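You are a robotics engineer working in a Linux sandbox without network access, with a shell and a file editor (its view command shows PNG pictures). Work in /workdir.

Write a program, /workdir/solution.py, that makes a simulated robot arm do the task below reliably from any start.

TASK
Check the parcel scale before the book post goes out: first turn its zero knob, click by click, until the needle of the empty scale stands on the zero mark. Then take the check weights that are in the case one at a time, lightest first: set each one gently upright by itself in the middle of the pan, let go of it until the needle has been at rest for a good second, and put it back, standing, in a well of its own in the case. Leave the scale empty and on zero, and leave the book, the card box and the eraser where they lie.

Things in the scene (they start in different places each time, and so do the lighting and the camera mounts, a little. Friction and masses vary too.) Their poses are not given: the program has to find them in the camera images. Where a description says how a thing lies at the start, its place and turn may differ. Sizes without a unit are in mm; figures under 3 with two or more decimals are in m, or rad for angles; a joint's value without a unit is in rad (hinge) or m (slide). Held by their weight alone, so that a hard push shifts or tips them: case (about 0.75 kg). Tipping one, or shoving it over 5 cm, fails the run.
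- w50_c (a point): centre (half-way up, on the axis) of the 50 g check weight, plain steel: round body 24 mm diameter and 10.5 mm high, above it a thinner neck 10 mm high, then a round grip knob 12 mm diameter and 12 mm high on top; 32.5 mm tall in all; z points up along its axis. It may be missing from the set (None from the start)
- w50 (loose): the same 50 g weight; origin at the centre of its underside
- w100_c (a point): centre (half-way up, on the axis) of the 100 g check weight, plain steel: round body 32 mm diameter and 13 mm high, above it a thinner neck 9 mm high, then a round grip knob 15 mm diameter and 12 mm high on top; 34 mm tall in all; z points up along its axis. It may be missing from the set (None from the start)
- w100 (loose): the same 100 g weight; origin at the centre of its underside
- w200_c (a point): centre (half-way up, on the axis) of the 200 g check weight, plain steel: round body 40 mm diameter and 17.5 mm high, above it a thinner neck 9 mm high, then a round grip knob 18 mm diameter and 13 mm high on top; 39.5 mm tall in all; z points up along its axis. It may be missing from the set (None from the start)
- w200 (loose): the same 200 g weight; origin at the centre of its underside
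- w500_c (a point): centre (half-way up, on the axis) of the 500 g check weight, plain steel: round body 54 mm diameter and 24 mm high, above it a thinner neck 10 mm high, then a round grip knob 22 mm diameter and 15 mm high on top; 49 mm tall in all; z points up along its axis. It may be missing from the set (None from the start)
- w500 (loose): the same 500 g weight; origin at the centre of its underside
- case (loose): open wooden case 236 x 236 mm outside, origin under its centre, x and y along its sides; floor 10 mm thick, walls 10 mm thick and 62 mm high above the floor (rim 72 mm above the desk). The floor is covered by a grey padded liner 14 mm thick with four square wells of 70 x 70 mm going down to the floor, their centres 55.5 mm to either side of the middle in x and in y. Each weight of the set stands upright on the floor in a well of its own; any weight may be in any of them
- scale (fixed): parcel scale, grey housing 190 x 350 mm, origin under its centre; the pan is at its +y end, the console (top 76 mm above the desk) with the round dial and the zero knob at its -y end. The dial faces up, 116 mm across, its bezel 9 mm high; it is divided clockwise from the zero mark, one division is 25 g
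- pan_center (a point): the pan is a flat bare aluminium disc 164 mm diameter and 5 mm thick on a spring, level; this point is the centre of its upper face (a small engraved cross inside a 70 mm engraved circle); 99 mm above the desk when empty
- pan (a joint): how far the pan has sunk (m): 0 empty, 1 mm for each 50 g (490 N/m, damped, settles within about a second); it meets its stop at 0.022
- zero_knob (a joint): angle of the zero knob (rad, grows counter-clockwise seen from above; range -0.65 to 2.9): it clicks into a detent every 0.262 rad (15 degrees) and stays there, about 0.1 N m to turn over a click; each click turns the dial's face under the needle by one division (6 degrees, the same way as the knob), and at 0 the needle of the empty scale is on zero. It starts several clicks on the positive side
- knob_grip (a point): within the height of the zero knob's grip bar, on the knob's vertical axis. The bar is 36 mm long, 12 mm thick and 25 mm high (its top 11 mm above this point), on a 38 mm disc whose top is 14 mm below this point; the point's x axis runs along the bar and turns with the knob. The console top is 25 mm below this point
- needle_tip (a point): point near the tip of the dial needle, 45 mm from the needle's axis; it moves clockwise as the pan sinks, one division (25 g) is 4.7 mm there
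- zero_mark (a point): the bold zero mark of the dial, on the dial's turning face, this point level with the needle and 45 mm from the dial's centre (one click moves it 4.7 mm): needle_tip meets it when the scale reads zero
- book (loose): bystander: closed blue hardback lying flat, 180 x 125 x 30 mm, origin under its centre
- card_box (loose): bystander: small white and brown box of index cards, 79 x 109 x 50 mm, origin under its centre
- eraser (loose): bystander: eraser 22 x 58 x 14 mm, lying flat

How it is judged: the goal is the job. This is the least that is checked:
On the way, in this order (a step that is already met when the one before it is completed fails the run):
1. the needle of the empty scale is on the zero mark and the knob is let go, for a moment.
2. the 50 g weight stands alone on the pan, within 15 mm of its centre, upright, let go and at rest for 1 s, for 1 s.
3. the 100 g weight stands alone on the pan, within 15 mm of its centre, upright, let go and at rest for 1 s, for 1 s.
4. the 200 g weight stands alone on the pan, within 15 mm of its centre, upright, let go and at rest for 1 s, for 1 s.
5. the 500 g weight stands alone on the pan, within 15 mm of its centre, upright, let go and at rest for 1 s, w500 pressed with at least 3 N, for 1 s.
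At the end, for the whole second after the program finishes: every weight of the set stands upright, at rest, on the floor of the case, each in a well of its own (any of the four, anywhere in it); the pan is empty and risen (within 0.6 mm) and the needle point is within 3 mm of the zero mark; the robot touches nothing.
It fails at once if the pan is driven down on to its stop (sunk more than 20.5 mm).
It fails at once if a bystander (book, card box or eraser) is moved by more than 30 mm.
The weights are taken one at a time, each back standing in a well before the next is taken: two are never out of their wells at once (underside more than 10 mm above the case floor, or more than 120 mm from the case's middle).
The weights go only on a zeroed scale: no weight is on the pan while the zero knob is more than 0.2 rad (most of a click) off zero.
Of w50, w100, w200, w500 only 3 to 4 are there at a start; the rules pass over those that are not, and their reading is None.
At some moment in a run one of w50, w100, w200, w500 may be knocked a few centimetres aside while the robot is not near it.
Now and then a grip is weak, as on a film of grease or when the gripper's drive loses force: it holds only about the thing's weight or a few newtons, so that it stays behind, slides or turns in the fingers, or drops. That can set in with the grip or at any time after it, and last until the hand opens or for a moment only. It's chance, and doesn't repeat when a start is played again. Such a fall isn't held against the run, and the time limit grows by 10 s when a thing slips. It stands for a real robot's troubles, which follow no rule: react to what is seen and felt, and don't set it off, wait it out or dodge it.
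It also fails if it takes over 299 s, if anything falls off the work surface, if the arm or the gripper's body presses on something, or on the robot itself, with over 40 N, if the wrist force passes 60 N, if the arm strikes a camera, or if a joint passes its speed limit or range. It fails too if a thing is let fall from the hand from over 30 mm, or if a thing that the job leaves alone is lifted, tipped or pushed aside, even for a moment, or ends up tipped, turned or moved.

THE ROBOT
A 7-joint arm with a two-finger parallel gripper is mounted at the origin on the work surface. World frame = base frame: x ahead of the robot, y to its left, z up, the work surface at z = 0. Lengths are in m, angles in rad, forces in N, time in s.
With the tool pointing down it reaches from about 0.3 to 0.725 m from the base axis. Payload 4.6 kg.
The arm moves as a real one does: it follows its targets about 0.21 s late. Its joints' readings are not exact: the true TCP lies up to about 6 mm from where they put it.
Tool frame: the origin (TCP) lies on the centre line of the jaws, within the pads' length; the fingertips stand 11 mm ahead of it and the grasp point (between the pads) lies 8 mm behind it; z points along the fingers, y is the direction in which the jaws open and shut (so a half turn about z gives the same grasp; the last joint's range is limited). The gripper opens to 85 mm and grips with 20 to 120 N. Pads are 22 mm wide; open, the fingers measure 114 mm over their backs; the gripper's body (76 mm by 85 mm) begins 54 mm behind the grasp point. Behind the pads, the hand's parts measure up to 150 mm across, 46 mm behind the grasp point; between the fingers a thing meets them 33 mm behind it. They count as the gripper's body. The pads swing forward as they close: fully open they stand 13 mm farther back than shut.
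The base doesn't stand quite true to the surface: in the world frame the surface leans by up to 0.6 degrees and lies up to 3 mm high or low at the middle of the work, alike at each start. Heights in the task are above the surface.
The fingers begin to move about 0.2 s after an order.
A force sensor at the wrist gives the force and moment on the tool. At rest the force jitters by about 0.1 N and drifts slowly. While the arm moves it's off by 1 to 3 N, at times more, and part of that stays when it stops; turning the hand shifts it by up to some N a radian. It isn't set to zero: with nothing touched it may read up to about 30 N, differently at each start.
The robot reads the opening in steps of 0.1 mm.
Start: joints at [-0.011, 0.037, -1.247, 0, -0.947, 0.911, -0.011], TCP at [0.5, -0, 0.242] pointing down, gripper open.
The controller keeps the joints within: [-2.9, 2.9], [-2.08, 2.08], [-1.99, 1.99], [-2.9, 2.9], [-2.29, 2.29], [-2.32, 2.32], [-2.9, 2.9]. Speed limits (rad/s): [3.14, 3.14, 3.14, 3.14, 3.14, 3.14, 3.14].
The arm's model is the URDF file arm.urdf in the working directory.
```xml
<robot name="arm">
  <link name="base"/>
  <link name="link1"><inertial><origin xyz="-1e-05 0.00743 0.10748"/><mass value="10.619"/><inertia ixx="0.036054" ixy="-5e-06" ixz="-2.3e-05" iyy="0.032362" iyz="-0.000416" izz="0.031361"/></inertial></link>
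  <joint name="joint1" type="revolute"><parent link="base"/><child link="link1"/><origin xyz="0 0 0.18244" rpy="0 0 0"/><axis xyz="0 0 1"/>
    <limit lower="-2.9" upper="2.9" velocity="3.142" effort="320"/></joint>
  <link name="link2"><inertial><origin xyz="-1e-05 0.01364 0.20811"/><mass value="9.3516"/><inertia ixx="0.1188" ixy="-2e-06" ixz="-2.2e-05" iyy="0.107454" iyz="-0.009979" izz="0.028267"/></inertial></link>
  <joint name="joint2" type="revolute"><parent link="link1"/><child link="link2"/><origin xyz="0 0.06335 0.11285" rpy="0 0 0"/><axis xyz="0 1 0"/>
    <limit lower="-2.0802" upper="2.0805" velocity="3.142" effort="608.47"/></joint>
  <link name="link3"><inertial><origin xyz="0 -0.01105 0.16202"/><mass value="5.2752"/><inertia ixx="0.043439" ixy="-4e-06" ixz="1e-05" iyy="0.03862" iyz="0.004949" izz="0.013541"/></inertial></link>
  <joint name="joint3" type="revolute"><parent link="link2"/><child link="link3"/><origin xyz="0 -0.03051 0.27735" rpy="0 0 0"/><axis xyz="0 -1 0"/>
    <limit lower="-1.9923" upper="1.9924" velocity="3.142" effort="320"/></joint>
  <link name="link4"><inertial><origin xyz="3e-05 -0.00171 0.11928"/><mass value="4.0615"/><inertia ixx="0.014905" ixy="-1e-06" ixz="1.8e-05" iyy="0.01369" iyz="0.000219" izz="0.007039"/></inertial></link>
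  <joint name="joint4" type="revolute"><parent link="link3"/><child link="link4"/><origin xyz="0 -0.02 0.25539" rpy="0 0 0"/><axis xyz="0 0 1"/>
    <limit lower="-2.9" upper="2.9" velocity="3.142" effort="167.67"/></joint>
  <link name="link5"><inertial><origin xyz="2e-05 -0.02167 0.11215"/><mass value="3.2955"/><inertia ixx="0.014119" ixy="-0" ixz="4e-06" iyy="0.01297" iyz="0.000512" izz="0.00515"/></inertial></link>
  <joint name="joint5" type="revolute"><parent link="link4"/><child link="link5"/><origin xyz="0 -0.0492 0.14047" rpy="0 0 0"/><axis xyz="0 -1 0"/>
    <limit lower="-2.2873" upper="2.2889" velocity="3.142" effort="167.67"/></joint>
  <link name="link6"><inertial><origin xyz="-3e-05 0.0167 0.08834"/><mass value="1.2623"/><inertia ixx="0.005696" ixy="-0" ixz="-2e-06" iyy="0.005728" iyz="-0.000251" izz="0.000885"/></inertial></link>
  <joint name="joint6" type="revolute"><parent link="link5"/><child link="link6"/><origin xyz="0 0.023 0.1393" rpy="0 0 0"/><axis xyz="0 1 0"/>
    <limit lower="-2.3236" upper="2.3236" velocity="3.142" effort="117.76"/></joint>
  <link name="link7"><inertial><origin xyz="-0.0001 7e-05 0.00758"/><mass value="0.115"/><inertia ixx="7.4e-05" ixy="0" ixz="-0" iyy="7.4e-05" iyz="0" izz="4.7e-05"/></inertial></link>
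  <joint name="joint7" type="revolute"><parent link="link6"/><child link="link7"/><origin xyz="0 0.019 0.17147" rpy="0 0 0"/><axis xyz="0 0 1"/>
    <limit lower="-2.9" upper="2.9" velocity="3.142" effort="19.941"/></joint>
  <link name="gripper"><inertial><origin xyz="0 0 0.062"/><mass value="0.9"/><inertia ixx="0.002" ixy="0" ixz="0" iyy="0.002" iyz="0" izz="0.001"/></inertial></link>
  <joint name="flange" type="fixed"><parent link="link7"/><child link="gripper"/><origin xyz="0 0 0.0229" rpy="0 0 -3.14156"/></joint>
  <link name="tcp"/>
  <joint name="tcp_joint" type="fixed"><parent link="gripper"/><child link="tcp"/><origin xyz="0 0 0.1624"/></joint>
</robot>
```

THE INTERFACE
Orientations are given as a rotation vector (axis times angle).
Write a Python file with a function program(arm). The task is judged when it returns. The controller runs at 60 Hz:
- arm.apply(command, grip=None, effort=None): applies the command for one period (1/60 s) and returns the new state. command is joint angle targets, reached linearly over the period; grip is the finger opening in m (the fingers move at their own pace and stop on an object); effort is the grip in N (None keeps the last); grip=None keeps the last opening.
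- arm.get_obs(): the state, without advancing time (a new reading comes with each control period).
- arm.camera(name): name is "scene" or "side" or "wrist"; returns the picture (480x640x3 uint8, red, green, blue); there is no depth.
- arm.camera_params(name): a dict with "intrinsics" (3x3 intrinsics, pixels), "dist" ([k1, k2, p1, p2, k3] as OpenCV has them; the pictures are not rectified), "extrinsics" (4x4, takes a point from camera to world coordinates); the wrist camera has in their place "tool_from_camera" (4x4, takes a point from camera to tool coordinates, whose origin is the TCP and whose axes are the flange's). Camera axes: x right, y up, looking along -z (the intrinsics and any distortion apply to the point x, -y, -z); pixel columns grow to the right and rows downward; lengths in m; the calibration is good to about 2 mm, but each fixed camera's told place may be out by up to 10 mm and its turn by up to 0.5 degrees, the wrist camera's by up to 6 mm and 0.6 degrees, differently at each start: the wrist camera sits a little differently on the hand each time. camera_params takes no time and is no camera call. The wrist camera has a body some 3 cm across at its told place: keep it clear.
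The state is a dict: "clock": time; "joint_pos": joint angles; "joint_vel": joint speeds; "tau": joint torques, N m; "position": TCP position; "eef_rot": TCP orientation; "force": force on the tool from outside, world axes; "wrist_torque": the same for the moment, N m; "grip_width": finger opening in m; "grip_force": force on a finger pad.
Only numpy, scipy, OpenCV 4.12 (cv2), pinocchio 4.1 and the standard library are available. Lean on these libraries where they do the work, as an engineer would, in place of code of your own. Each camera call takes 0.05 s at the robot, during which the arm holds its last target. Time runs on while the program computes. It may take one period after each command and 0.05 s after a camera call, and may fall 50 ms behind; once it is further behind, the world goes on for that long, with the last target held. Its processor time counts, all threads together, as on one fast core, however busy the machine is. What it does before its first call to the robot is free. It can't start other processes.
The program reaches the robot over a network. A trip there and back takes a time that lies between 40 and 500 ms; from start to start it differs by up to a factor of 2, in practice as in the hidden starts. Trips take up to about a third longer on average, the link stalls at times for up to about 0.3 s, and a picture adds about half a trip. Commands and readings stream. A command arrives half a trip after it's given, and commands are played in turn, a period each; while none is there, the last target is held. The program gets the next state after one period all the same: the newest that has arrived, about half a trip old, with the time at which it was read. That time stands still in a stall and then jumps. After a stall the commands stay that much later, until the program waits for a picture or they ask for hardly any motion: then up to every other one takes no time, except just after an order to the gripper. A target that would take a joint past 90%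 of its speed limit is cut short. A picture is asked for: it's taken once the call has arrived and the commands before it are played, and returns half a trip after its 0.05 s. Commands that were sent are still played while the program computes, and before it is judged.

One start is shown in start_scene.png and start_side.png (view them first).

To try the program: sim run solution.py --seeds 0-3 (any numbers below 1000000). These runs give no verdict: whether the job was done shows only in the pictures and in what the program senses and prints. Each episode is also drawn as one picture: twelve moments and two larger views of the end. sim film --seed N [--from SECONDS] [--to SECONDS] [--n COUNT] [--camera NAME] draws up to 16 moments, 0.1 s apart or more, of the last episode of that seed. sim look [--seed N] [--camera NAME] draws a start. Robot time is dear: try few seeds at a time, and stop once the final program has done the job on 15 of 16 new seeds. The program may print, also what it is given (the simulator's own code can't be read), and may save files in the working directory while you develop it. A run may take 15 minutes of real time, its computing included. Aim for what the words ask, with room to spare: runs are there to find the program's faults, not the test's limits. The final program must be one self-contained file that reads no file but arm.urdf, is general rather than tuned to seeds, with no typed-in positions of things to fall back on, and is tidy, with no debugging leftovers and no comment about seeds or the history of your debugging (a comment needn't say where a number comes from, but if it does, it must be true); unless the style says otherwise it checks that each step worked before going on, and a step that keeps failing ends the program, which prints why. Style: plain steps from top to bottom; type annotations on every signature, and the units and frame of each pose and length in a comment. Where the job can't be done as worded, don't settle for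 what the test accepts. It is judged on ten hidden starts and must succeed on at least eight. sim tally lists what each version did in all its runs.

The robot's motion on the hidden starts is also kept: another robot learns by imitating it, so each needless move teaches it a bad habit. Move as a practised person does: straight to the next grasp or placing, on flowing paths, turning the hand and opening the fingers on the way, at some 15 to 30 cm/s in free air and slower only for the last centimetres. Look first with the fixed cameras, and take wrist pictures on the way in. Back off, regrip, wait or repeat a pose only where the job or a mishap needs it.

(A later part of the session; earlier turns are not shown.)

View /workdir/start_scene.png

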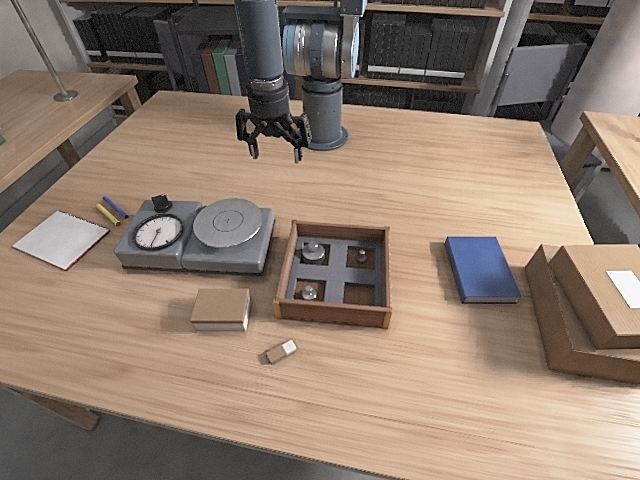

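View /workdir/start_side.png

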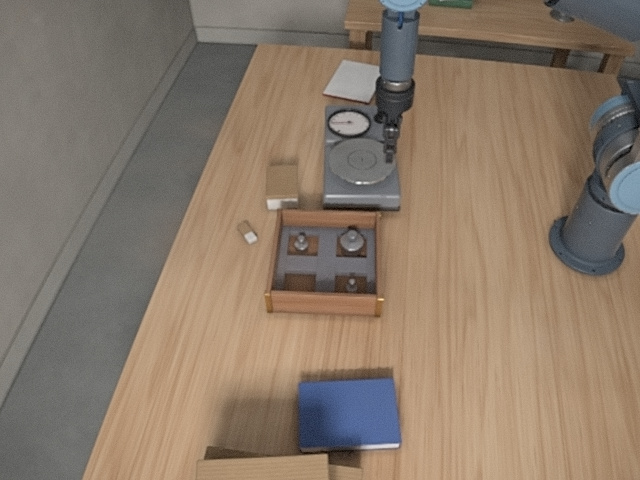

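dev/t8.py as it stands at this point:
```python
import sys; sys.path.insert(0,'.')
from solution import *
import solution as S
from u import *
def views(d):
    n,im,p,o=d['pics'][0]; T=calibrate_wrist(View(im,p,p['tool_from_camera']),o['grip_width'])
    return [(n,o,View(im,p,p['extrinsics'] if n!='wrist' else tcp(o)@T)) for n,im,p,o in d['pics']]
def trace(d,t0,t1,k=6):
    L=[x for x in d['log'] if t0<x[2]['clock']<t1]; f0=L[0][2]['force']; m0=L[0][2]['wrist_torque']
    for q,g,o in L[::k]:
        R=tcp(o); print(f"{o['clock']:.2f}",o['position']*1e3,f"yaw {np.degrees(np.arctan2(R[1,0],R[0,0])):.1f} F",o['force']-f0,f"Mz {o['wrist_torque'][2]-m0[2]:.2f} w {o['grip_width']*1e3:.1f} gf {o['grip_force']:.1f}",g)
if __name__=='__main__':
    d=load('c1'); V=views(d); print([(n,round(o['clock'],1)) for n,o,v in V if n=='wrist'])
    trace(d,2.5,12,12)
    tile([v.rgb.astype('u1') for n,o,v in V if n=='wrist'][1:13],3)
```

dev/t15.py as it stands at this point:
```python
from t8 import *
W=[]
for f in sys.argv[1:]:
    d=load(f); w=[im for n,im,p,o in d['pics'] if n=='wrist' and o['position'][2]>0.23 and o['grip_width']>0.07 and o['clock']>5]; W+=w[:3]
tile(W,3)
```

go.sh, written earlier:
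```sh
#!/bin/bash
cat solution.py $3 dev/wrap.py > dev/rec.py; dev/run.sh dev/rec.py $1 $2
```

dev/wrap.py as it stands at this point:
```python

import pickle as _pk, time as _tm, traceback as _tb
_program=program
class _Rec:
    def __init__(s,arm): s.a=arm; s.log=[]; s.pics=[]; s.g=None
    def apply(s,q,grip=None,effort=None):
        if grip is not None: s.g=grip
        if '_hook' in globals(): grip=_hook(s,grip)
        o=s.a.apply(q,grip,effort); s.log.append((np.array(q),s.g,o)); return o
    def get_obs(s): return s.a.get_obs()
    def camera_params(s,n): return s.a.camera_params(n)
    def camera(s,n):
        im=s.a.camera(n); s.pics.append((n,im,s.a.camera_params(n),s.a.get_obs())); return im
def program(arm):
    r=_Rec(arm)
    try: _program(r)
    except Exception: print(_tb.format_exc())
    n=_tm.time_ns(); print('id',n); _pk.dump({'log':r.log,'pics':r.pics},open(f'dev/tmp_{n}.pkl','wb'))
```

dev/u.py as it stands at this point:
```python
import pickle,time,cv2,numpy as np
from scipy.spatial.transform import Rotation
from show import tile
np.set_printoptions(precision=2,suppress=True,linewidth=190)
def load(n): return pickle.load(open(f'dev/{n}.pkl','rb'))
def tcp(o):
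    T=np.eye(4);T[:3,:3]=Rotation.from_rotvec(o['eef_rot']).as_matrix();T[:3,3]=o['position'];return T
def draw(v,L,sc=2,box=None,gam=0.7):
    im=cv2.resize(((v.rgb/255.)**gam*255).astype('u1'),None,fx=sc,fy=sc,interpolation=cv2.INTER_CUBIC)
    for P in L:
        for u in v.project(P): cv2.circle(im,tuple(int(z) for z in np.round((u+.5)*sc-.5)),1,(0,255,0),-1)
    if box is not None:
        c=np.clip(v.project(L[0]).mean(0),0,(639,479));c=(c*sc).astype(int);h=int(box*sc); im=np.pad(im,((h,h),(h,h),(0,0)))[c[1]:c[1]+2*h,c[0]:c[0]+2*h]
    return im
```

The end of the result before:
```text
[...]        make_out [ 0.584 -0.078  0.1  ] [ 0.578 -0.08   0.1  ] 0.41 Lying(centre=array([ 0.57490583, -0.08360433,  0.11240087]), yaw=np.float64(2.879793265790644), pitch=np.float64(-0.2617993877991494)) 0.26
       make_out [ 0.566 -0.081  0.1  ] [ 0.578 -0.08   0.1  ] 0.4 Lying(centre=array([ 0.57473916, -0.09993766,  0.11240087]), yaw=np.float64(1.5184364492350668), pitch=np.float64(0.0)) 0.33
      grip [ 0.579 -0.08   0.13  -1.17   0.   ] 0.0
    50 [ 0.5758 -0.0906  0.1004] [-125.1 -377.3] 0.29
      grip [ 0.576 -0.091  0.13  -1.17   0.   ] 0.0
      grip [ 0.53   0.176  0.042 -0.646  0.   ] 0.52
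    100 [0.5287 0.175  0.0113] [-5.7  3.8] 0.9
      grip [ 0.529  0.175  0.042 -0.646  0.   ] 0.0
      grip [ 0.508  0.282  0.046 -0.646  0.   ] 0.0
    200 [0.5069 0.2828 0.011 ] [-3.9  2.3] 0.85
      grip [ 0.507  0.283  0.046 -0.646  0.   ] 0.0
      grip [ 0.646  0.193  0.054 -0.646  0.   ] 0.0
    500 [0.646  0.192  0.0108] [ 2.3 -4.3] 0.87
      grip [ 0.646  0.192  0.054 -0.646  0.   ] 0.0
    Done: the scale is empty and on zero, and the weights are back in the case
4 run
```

```bash
cd /workdir; wc -l solution.py; grep -E "^(def|class) " solution.py | awk '{print $2}' | cut -d'(' -f1 | sort | uniq -d; rm -f dev/tmp_*
python3 - <<'E'
s=open('dev/wrap.py').read()
s=s.replace("s.pics.append((n,im,s.a.camera_params(n),s.a.get_obs())); return im","\n        if n=='wrist' or len(s.pics)<3: s.pics.append((n,im,s.a.camera_params(n),s.a.get_obs()))\n        return im").replace("im=s.a.camera(n); ","im=s.a.camera(n)")
s=s.replace("'pics':r.pics}","'pics':[(a,cv2.imencode('.png',b)[1],c,d) for a,b,c,d in r.pics]}")
open('dev/wrap.py','w').write(s)
s=open('dev/u.py').read()
s=s.replace("def load(n): return pickle.load(open(f'dev/{n}.pkl','rb'))","""def load(n):
    d=pickle.load(open(f'dev/{n}.pkl','rb'))
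    if 'pics' in d: d['pics']=[(a,cv2.imdecode(b,1) if b.ndim<3 else b,c,e) for a,b,c,e in d['pics']]
    return d""")
open('dev/u.py','w').write(s)
E
cat > dev/hook3.py <<'E'

def handle(robot,desk,weight,weighed):
    if weight.grams>100: return
    rng=np.random.default_rng()
    reach_for(robot,desk,weight); robot.grasp(2*weight.knob_radius)
    if weight.grams==50: xy=desk.pan[:2]+rng.uniform(-.02,.02,2); z=desk.pan[2]+0.035
    else: xy=desk.pan[:2]+[-0.02,0.135]; z=0.12
    robot.go((at_least(robot.pose,0.17),FAST),(np.r_[xy,0.18,-1.2,0],FAST),(np.r_[xy,z,-1.2,1.15],MEDIUM)); robot.settle(); robot.release(0.07); robot.wait(.4)
    robot.go((raised(robot.pose,.07),MEDIUM))
    if weight.grams==100: xy=xy+[0.0,-0.0]
    look_down(robot,xy,0.24); look_down(robot,xy,0.19 if weight.grams==50 else 0.15)
    robot.go((robot.pose+[0,0,0,1.2,0],FAST)); robot.look()
def leave_tidy(*a): pass
E
dev/go.sh 25-30 h dev/hook3.py | grep -E "seed|Error|Stopp|peaks" | grep -v drawn
cat > dev/t15.py <<'E'
from t8 import *
W=[]
for f in sys.argv[1:]:
    d=load(f); w=[im for n,im,p,o in d['pics'] if n=='wrist' and o['grip_width']>0.07 and o['clock']>5]; W+=[cv2.resize(x[:400],None,fx=.5,fy=.5,interpolation=cv2.INTER_AREA) for x in w+[w[0]*0]*(6-len(w))]
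tile(W,6)
E
python3 dev/t15.py h{25..30}
```

View /workdir/dev/a.png

```text
1118 solution.py
seed 25: ran (26.77 s, 0.7 s of it while the program computed)
  peaks (forces smoothed over 0.04 s; joint_speed as a share of its limit): {'wrist_N': 17.94, 'joint_speed': 0.5}
seed 26: ran (26.24 s, 0.74 s of it while the program computed)
  peaks (forces smoothed over 0.04 s; joint_speed as a share of its limit): {'wrist_N': 13.95, 'joint_speed': 0.47}
seed 27: ran (43.97 s, 0.91 s of it while the program computed)
  peaks (forces smoothed over 0.04 s; joint_speed as a share of its limit): {'wrist_N': 20.72, 'joint_speed': 0.6}
seed 28: ran (41.69 s, 0.9 s of it while the program computed)
  peaks (forces smoothed over 0.04 s; joint_speed as a share of its limit): {'wrist_N': 20.79, 'joint_speed': 0.59}
seed 29: ran (42.68 s, 0.77 s of it while the program computed)
  peaks (forces smoothed over 0.04 s; joint_speed as a share of its limit): {'wrist_N': 19.13, 'joint_speed': 0.61}
seed 30: ran (43.45 s, 0.86 s of it while the program computed)
  peaks (forces smoothed over 0.04 s; joint_speed as a share of its limit): {'wrist_N': 12.0, 'joint_speed': 0.59}
```

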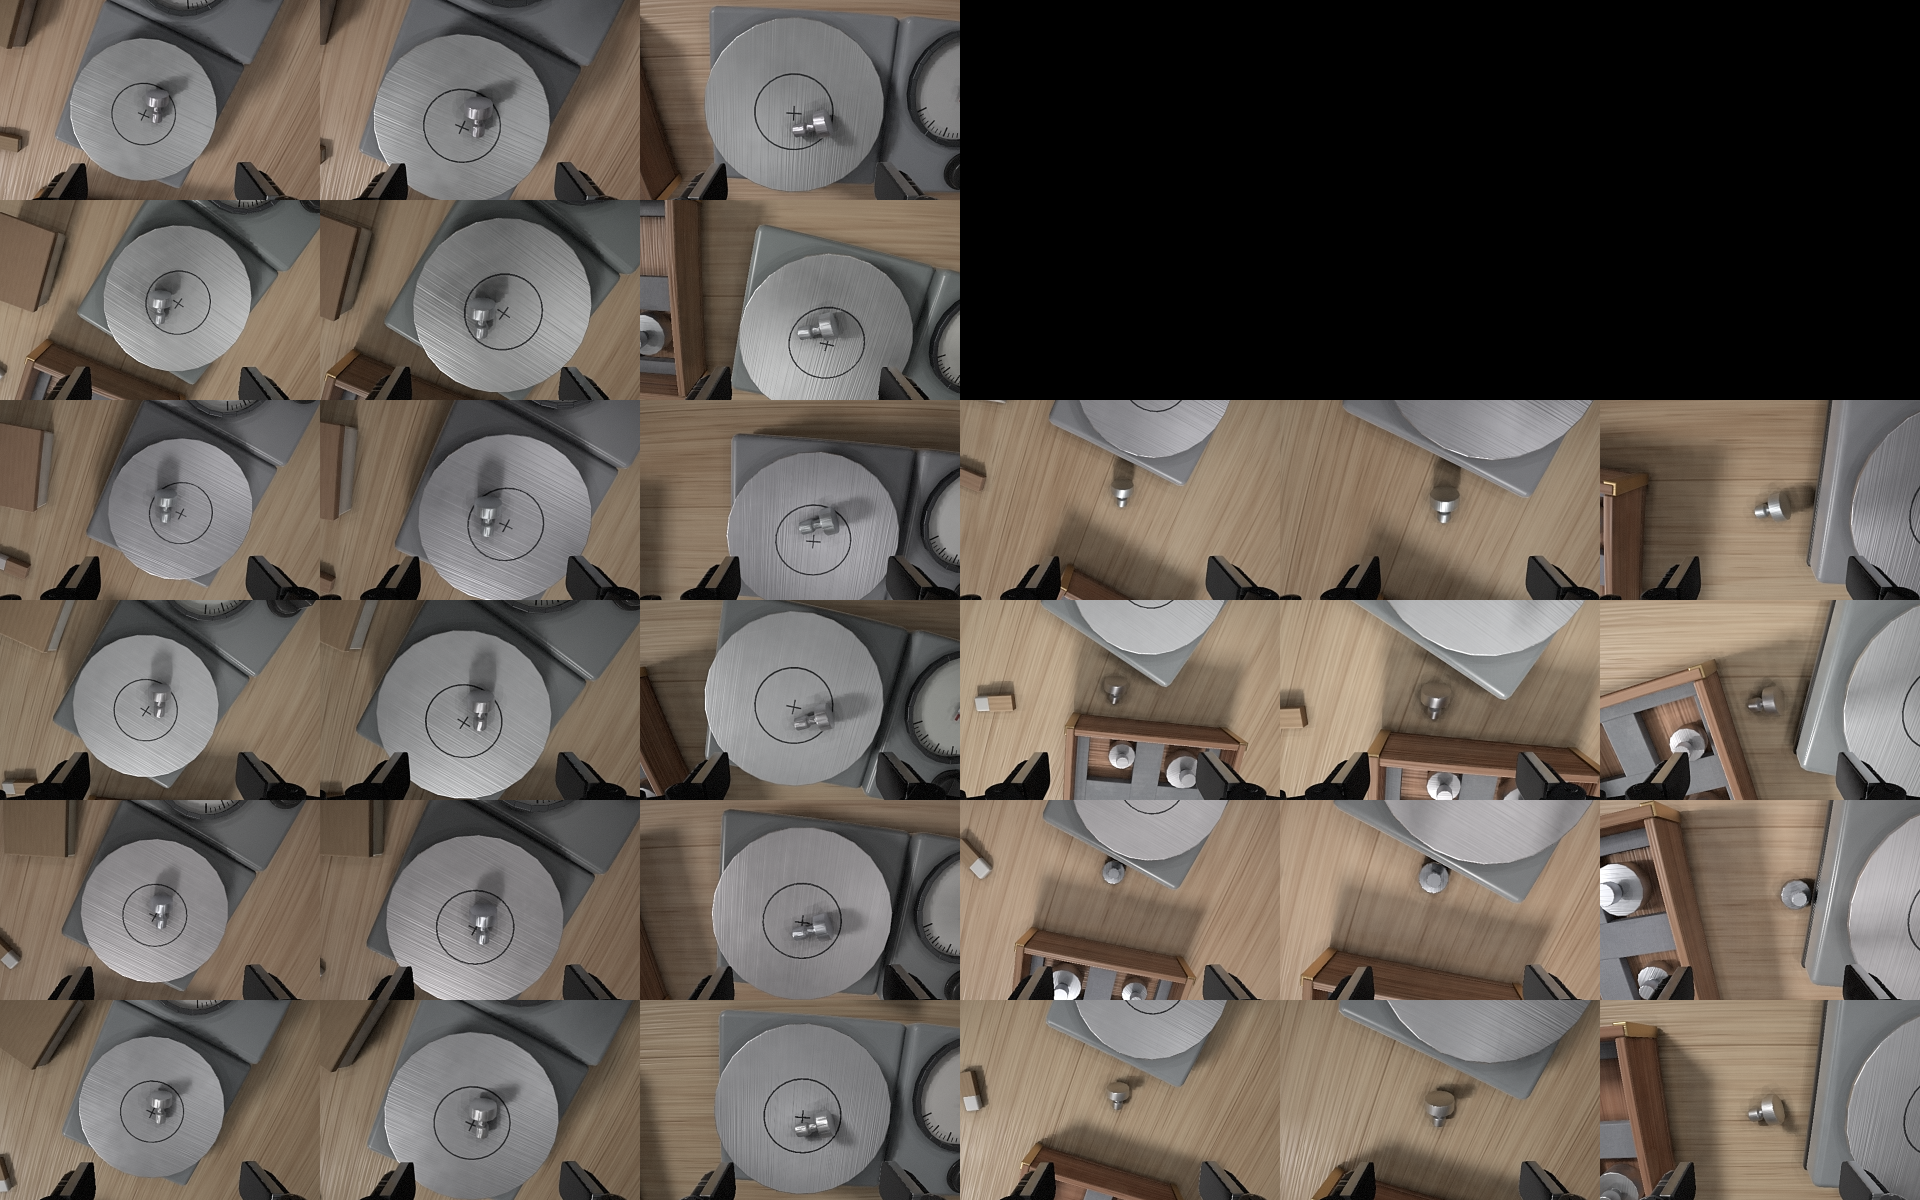

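```bash
cd /workdir; cat > dev/t20.py <<'E'
from t8 import *
import io,contextlib,solution
from multiprocessing import Pool
cv2.setNumThreads(1)
def setup(f):
    d=load(f); V=views(d); sc=V[1][2]; dial=find_dial(sc,REACH_CENTRE,REACH_HALF,0); w=[(o,v) for n,o,v in V if n=='wrist']
    pan=find_pan(w[2][1],find_pan_roughly(sc,dial[:2],0.2)); case=find_case(w[3][1],find_case_roughly([sc,V[2][2]]))
    with contextlib.redirect_stdout(io.StringIO()): found=find_weights(w[3][1],case)
    desk=Desk(dial,pan,needle_heading(sc,dial),case,{k:x[0] for k,x in found.items()},{k:x[1] for k,x in found.items()})
    return desk,[(o,v) for o,v in w[4:] if o['grip_width']>0.07]
def score(view,outline,shifts,mode):
    n=view.normals(outline)[1]; px=view.project(outline[0]+shifts[:,None]); ch=view.colour
    a=contrast(ch,px,1.5*n); b=contrast(ch,px,1.5*n[:,::-1]*(1,-1))
    if mode&1:
        b=np.maximum(b,(contrast(ch,px+4*n,1.5*n)+contrast(ch,px-4*n,1.5*n))/2)
    return (a-b)/(a+b+(8 if mode&4 else 3))*in_picture(px)
def outl(L,view,w,mode):
    o=L.outline(view,w)
    if mode&2:
        ax=L.axis(); side=np.cross(ax,view.eye-L.centre); side/=np.linalg.norm(side); near=np.cross(side,ax)
        # far half of the visible cap, neck flanks
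        end=0. if ax@(view.eye-L.centre)<0 else w.body_top
        arc=heading(np.r_[np.linspace(1.7,2.5,4),-np.linspace(1.7,2.5,4)]); mid=L.point(w,np.linspace(w.body_top+.004,w.knob_bottom-.001,3))
        o=join(o,(L.point(w,end)+w.body_radius*arc@(near,side),arc@(side,-near)),*[(mid+s*0.58*w.knob_radius*side,np.tile(ax,(3,1))) for s in(1,-1)])
    return o
def run(a):
    f,k=a; desk,L=setup(f); L=L[3*k:3*k+3]
    if len(L)<3: return None
    w=WEIGHTS[k]; P=desk.supports(w,L[0][0]['position'],0.06,0.002); P=P[(P[:,2]>0.09)==(k==0)]; near=glints(L[0][1],w,P)[0][0]
    P=desk.supports(w,near,0.018,0.001); P=P[abs(P[:,2]-near[2])<0.005]; C=P+(0,0,w.body_radius); m=C.mean(0)
    pit=-np.arctan((w.body_radius-w.knob_radius)/(w.knob_top-w.body_top)); H=[(y,p) for y in np.radians(np.arange(0,360,10)) for p in (pit,0)]
    out=f+f' {w.grams}\n'; ims=[]
    for mode in (0,1,2,3,6):
        S_=np.array([[score(v,outl(Lying(m,y,p),v,w,mode),C-m,mode).mean(1) for y,p in H] for o,v in L]); St=np.array([score(v,weight_outline(w,P.mean(0)),P-P.mean(0),mode).mean(1) for o,v in L])
        T=S_.mean(0); h,i=np.unravel_index(T.argmax(),T.shape)
        good=(np.abs(wrap(np.array(H)[:,0]-H[h][0]))<0.4)[:,None]&(np.linalg.norm(C-C[i],axis=1)<0.004)
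        out+=f"  m{mode} yaw {np.degrees(H[h]).round(0)} "+' | '.join(f"{x[good].max():.2f} {x[~good].max():.2f} s{st.max():.2f}" for x,st in zip([*S_,T],[*St,St.mean(0)]))+'\n'
        if mode==2: ims=[draw(v,[outl(Lying(C[i],*H[h]),v,w,2)[0]],2,50) for o,v in L]
    return out,ims
if __name__=='__main__':
    R=[r for r in Pool(4).map(run,[(f'h{s}',k) for s in range(25,31) for k in(0,1)]) if r]
    print(''.join(r[0] for r in R)); tile(sum([r[1] for r in R],[]),9)
E
time python3 dev/t20.py
```

View /workdir/dev/a.png

```text
h25 50
  m0 yaw [110. -15.] 0.38 0.29 s0.31 | 0.38 0.27 s0.29 | 0.28 0.30 s0.32 | 0.32 0.19 s0.21
  m1 yaw [110. -15.] 0.16 0.07 s-0.01 | 0.13 0.11 s0.04 | 0.03 0.10 s0.04 | 0.08 -0.01 s-0.04
  m2 yaw [110. -15.] 0.37 0.26 s0.31 | 0.38 0.25 s0.29 | 0.26 0.30 s0.32 | 0.32 0.19 s0.21
  m3 yaw [110. -15.] 0.17 0.04 s-0.01 | 0.15 0.05 s0.04 | -0.02 0.05 s0.04 | 0.08 -0.04 s-0.04
  m6 yaw [110. -15.] 0.31 0.22 s0.25 | 0.31 0.21 s0.25 | 0.21 0.25 s0.26 | 0.26 0.16 s0.18
h26 50
  m0 yaw [110. -15.] 0.38 0.27 s0.31 | 0.31 0.27 s0.31 | 0.35 0.31 s0.30 | 0.30 0.19 s0.23
  m1 yaw [110. -15.] 0.12 0.06 s0.00 | 0.02 0.07 s0.08 | 0.17 0.10 s0.02 | 0.03 -0.02 s-0.04
  m2 yaw [110. -15.] 0.35 0.24 s0.31 | 0.28 0.28 s0.31 | 0.32 0.27 s0.30 | 0.28 0.20 s0.23
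  m3 yaw [110. -15.] 0.08 0.03 s0.00 | -0.01 0.02 s0.08 | 0.11 0.04 s0.02 | 0.01 -0.04 s-0.04
  m6 yaw [110. -15.] 0.29 0.21 s0.26 | 0.24 0.24 s0.26 | 0.27 0.22 s0.24 | 0.23 0.16 s0.18
h27 50
  m0 yaw [110. -15.] 0.27 0.26 s0.22 | 0.31 0.28 s0.24 | 0.44 0.25 s0.26 | 0.33 0.23 s0.19
  m1 yaw [110. -15.] 0.05 0.07 s0.01 | 0.08 0.08 s0.00 | 0.22 0.07 s0.00 | 0.10 -0.01 s-0.04
  m2 yaw [110. -15.] 0.24 0.23 s0.22 | 0.24 0.24 s0.24 | 0.42 0.27 s0.26 | 0.29 0.17 s0.19
  m3 yaw [110. -15.] 0.03 0.03 s0.01 | 0.06 0.06 s0.00 | 0.19 0.05 s0.00 | 0.07 -0.03 s-0.04
  m6 yaw [110. -15.] 0.19 0.20 s0.17 | 0.20 0.21 s0.20 | 0.36 0.21 s0.22 | 0.24 0.14 s0.15
h27 100
  m0 yaw [110. -22.] 0.46 0.31 s0.29 | 0.47 0.37 s0.30 | 0.42 0.30 s0.21 | 0.44 0.25 s0.24
  m1 yaw [110. -22.] 0.19 0.10 s0.07 | 0.27 0.12 s0.06 | 0.23 0.07 s-0.03 | 0.21 0.04 s-0.03
  m2 yaw [110. -22.] 0.42 0.29 s0.29 | 0.46 0.31 s0.30 | 0.38 0.25 s0.21 | 0.41 0.24 s0.24
  m3 yaw [110. -22.] 0.19 0.05 s0.07 | 0.26 0.06 s0.06 | 0.20 0.05 s-0.03 | 0.20 -0.01 s-0.03
  m6 yaw [110. -22.] 0.35 0.23 s0.23 | 0.39 0.23 s0.23 | 0.32 0.20 s0.16 | 0.34 0.19 s0.19
h28 50
  m0 yaw [170. -15.] 0.28 0.28 s0.24 | 0.24 0.28 s0.20 | 0.24 0.25 s0.23 | 0.21 0.19 s0.15
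  m1 yaw [180.   0.] 0.02 0.10 s0.01 | 0.03 0.07 s0.03 | 0.02 0.14 s0.03 | -0.00 -0.02 s-0.05
  m2 yaw [260. -15.] 0.20 0.28 s0.24 | 0.28 0.24 s0.20 | 0.25 0.26 s0.23 | 0.18 0.18 s0.15
  m3 yaw [270. -15.] 0.04 0.11 s0.01 | 0.03 0.07 s0.03 | -0.04 0.11 s0.03 | -0.03 -0.03 s-0.05
  m6 yaw [250. -15.] 0.18 0.21 s0.20 | 0.19 0.23 s0.16 | 0.18 0.21 s0.19 | 0.15 0.15 s0.12
h28 100
  m0 yaw [110. -22.] 0.33 0.27 s0.26 | 0.34 0.27 s0.23 | 0.30 0.28 s0.23 | 0.28 0.21 s0.20
  m1 yaw [100. -22.] 0.09 0.08 s0.05 | 0.09 0.07 s0.06 | 0.10 0.10 s0.00 | 0.05 0.03 s-0.01
  m2 yaw [110. -22.] 0.35 0.25 s0.26 | 0.35 0.26 s0.23 | 0.24 0.23 s0.23 | 0.29 0.20 s0.20
  m3 yaw [110. -22.] 0.07 0.05 s0.05 | 0.06 0.07 s0.06 | 0.05 0.06 s0.00 | 0.01 -0.01 s-0.01
  m6 yaw [110. -22.] 0.27 0.20 s0.18 | 0.28 0.20 s0.18 | 0.20 0.18 s0.18 | 0.22 0.16 s0.15
h29 50
  m0 yaw [110. -15.] 0.25 0.31 s0.26 | 0.31 0.32 s0.28 | 0.37 0.34 s0.27 | 0.29 0.21 s0.19
  m1 yaw [110. -15.] 0.03 0.08 s-0.00 | 0.10 0.11 s0.01 | 0.13 0.10 s0.01 | 0.06 -0.01 s-0.07
  m2 yaw [110. -15.] 0.23 0.26 s0.26 | 0.25 0.26 s0.28 | 0.31 0.26 s0.27 | 0.25 0.19 s0.19
  m3 yaw [110. -15.] 0.04 0.05 s-0.00 | 0.06 0.09 s0.01 | 0.04 0.06 s0.01 | 0.02 -0.02 s-0.07
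  m6 yaw [110. -15.] 0.18 0.21 s0.20 | 0.20 0.23 s0.22 | 0.24 0.20 s0.22 | 0.20 0.16 s0.15
h29 100
  m0 yaw [210. -22.] 0.27 0.31 s0.48 | 0.26 0.27 s0.51 | 0.26 0.30 s0.63 | 0.24 0.24 s0.51
  m1 yaw [170.   0.] 0.04 0.09 s0.27 | 0.06 0.08 s0.30 | 0.05 0.08 s0.35 | -0.00 -0.00 s0.30
  m2 yaw [230. -22.] 0.20 0.27 s0.48 | 0.21 0.27 s0.51 | 0.28 0.25 s0.63 | 0.21 0.20 s0.51
  m3 yaw [180.   0.] 0.01 0.07 s0.27 | 0.03 0.04 s0.30 | -0.00 0.04 s0.35 | -0.02 -0.02 s0.30
  m6 yaw [230. -22.] 0.18 0.24 s0.43 | 0.18 0.23 s0.45 | 0.24 0.22 s0.55 | 0.17 0.17 s0.45
h30 50
  m0 yaw [110. -15.] 0.40 0.30 s0.29 | 0.42 0.28 s0.28 | 0.30 0.32 s0.23 | 0.34 0.22 s0.26
  m1 yaw [110. -15.] 0.16 0.07 s0.02 | 0.23 0.08 s0.03 | 0.05 0.09 s-0.01 | 0.10 -0.01 s-0.01
  m2 yaw [100. -15.] 0.37 0.29 s0.29 | 0.38 0.28 s0.28 | 0.30 0.30 s0.23 | 0.32 0.19 s0.26
  m3 yaw [110. -15.] 0.14 0.08 s0.02 | 0.19 0.05 s0.03 | 0.05 0.04 s-0.01 | 0.08 -0.03 s-0.01
  m6 yaw [100. -15.] 0.30 0.25 s0.25 | 0.32 0.24 s0.24 | 0.25 0.23 s0.20 | 0.26 0.16 s0.22
h30 100
  m0 yaw [110. -22.] 0.39 0.30 s0.29 | 0.38 0.29 s0.29 | 0.36 0.29 s0.24 | 0.33 0.23 s0.25
  m1 yaw [110. -22.] 0.21 0.12 s0.09 | 0.16 0.10 s0.07 | 0.16 0.10 s0.02 | 0.11 0.02 s0.02
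  m2 yaw [110. -22.] 0.39 0.28 s0.29 | 0.40 0.28 s0.29 | 0.33 0.25 s0.24 | 0.33 0.23 s0.25
  m3 yaw [110. -22.] 0.19 0.08 s0.09 | 0.18 0.06 s0.07 | 0.14 0.03 s0.02 | 0.11 0.01 s0.02
  m6 yaw [110. -22.] 0.32 0.24 s0.24 | 0.32 0.23 s0.24 | 0.27 0.21 s0.20 | 0.27 0.18 s0.20


real	0m33.873s
user	1m50.331s
sys	0m0.936s
```

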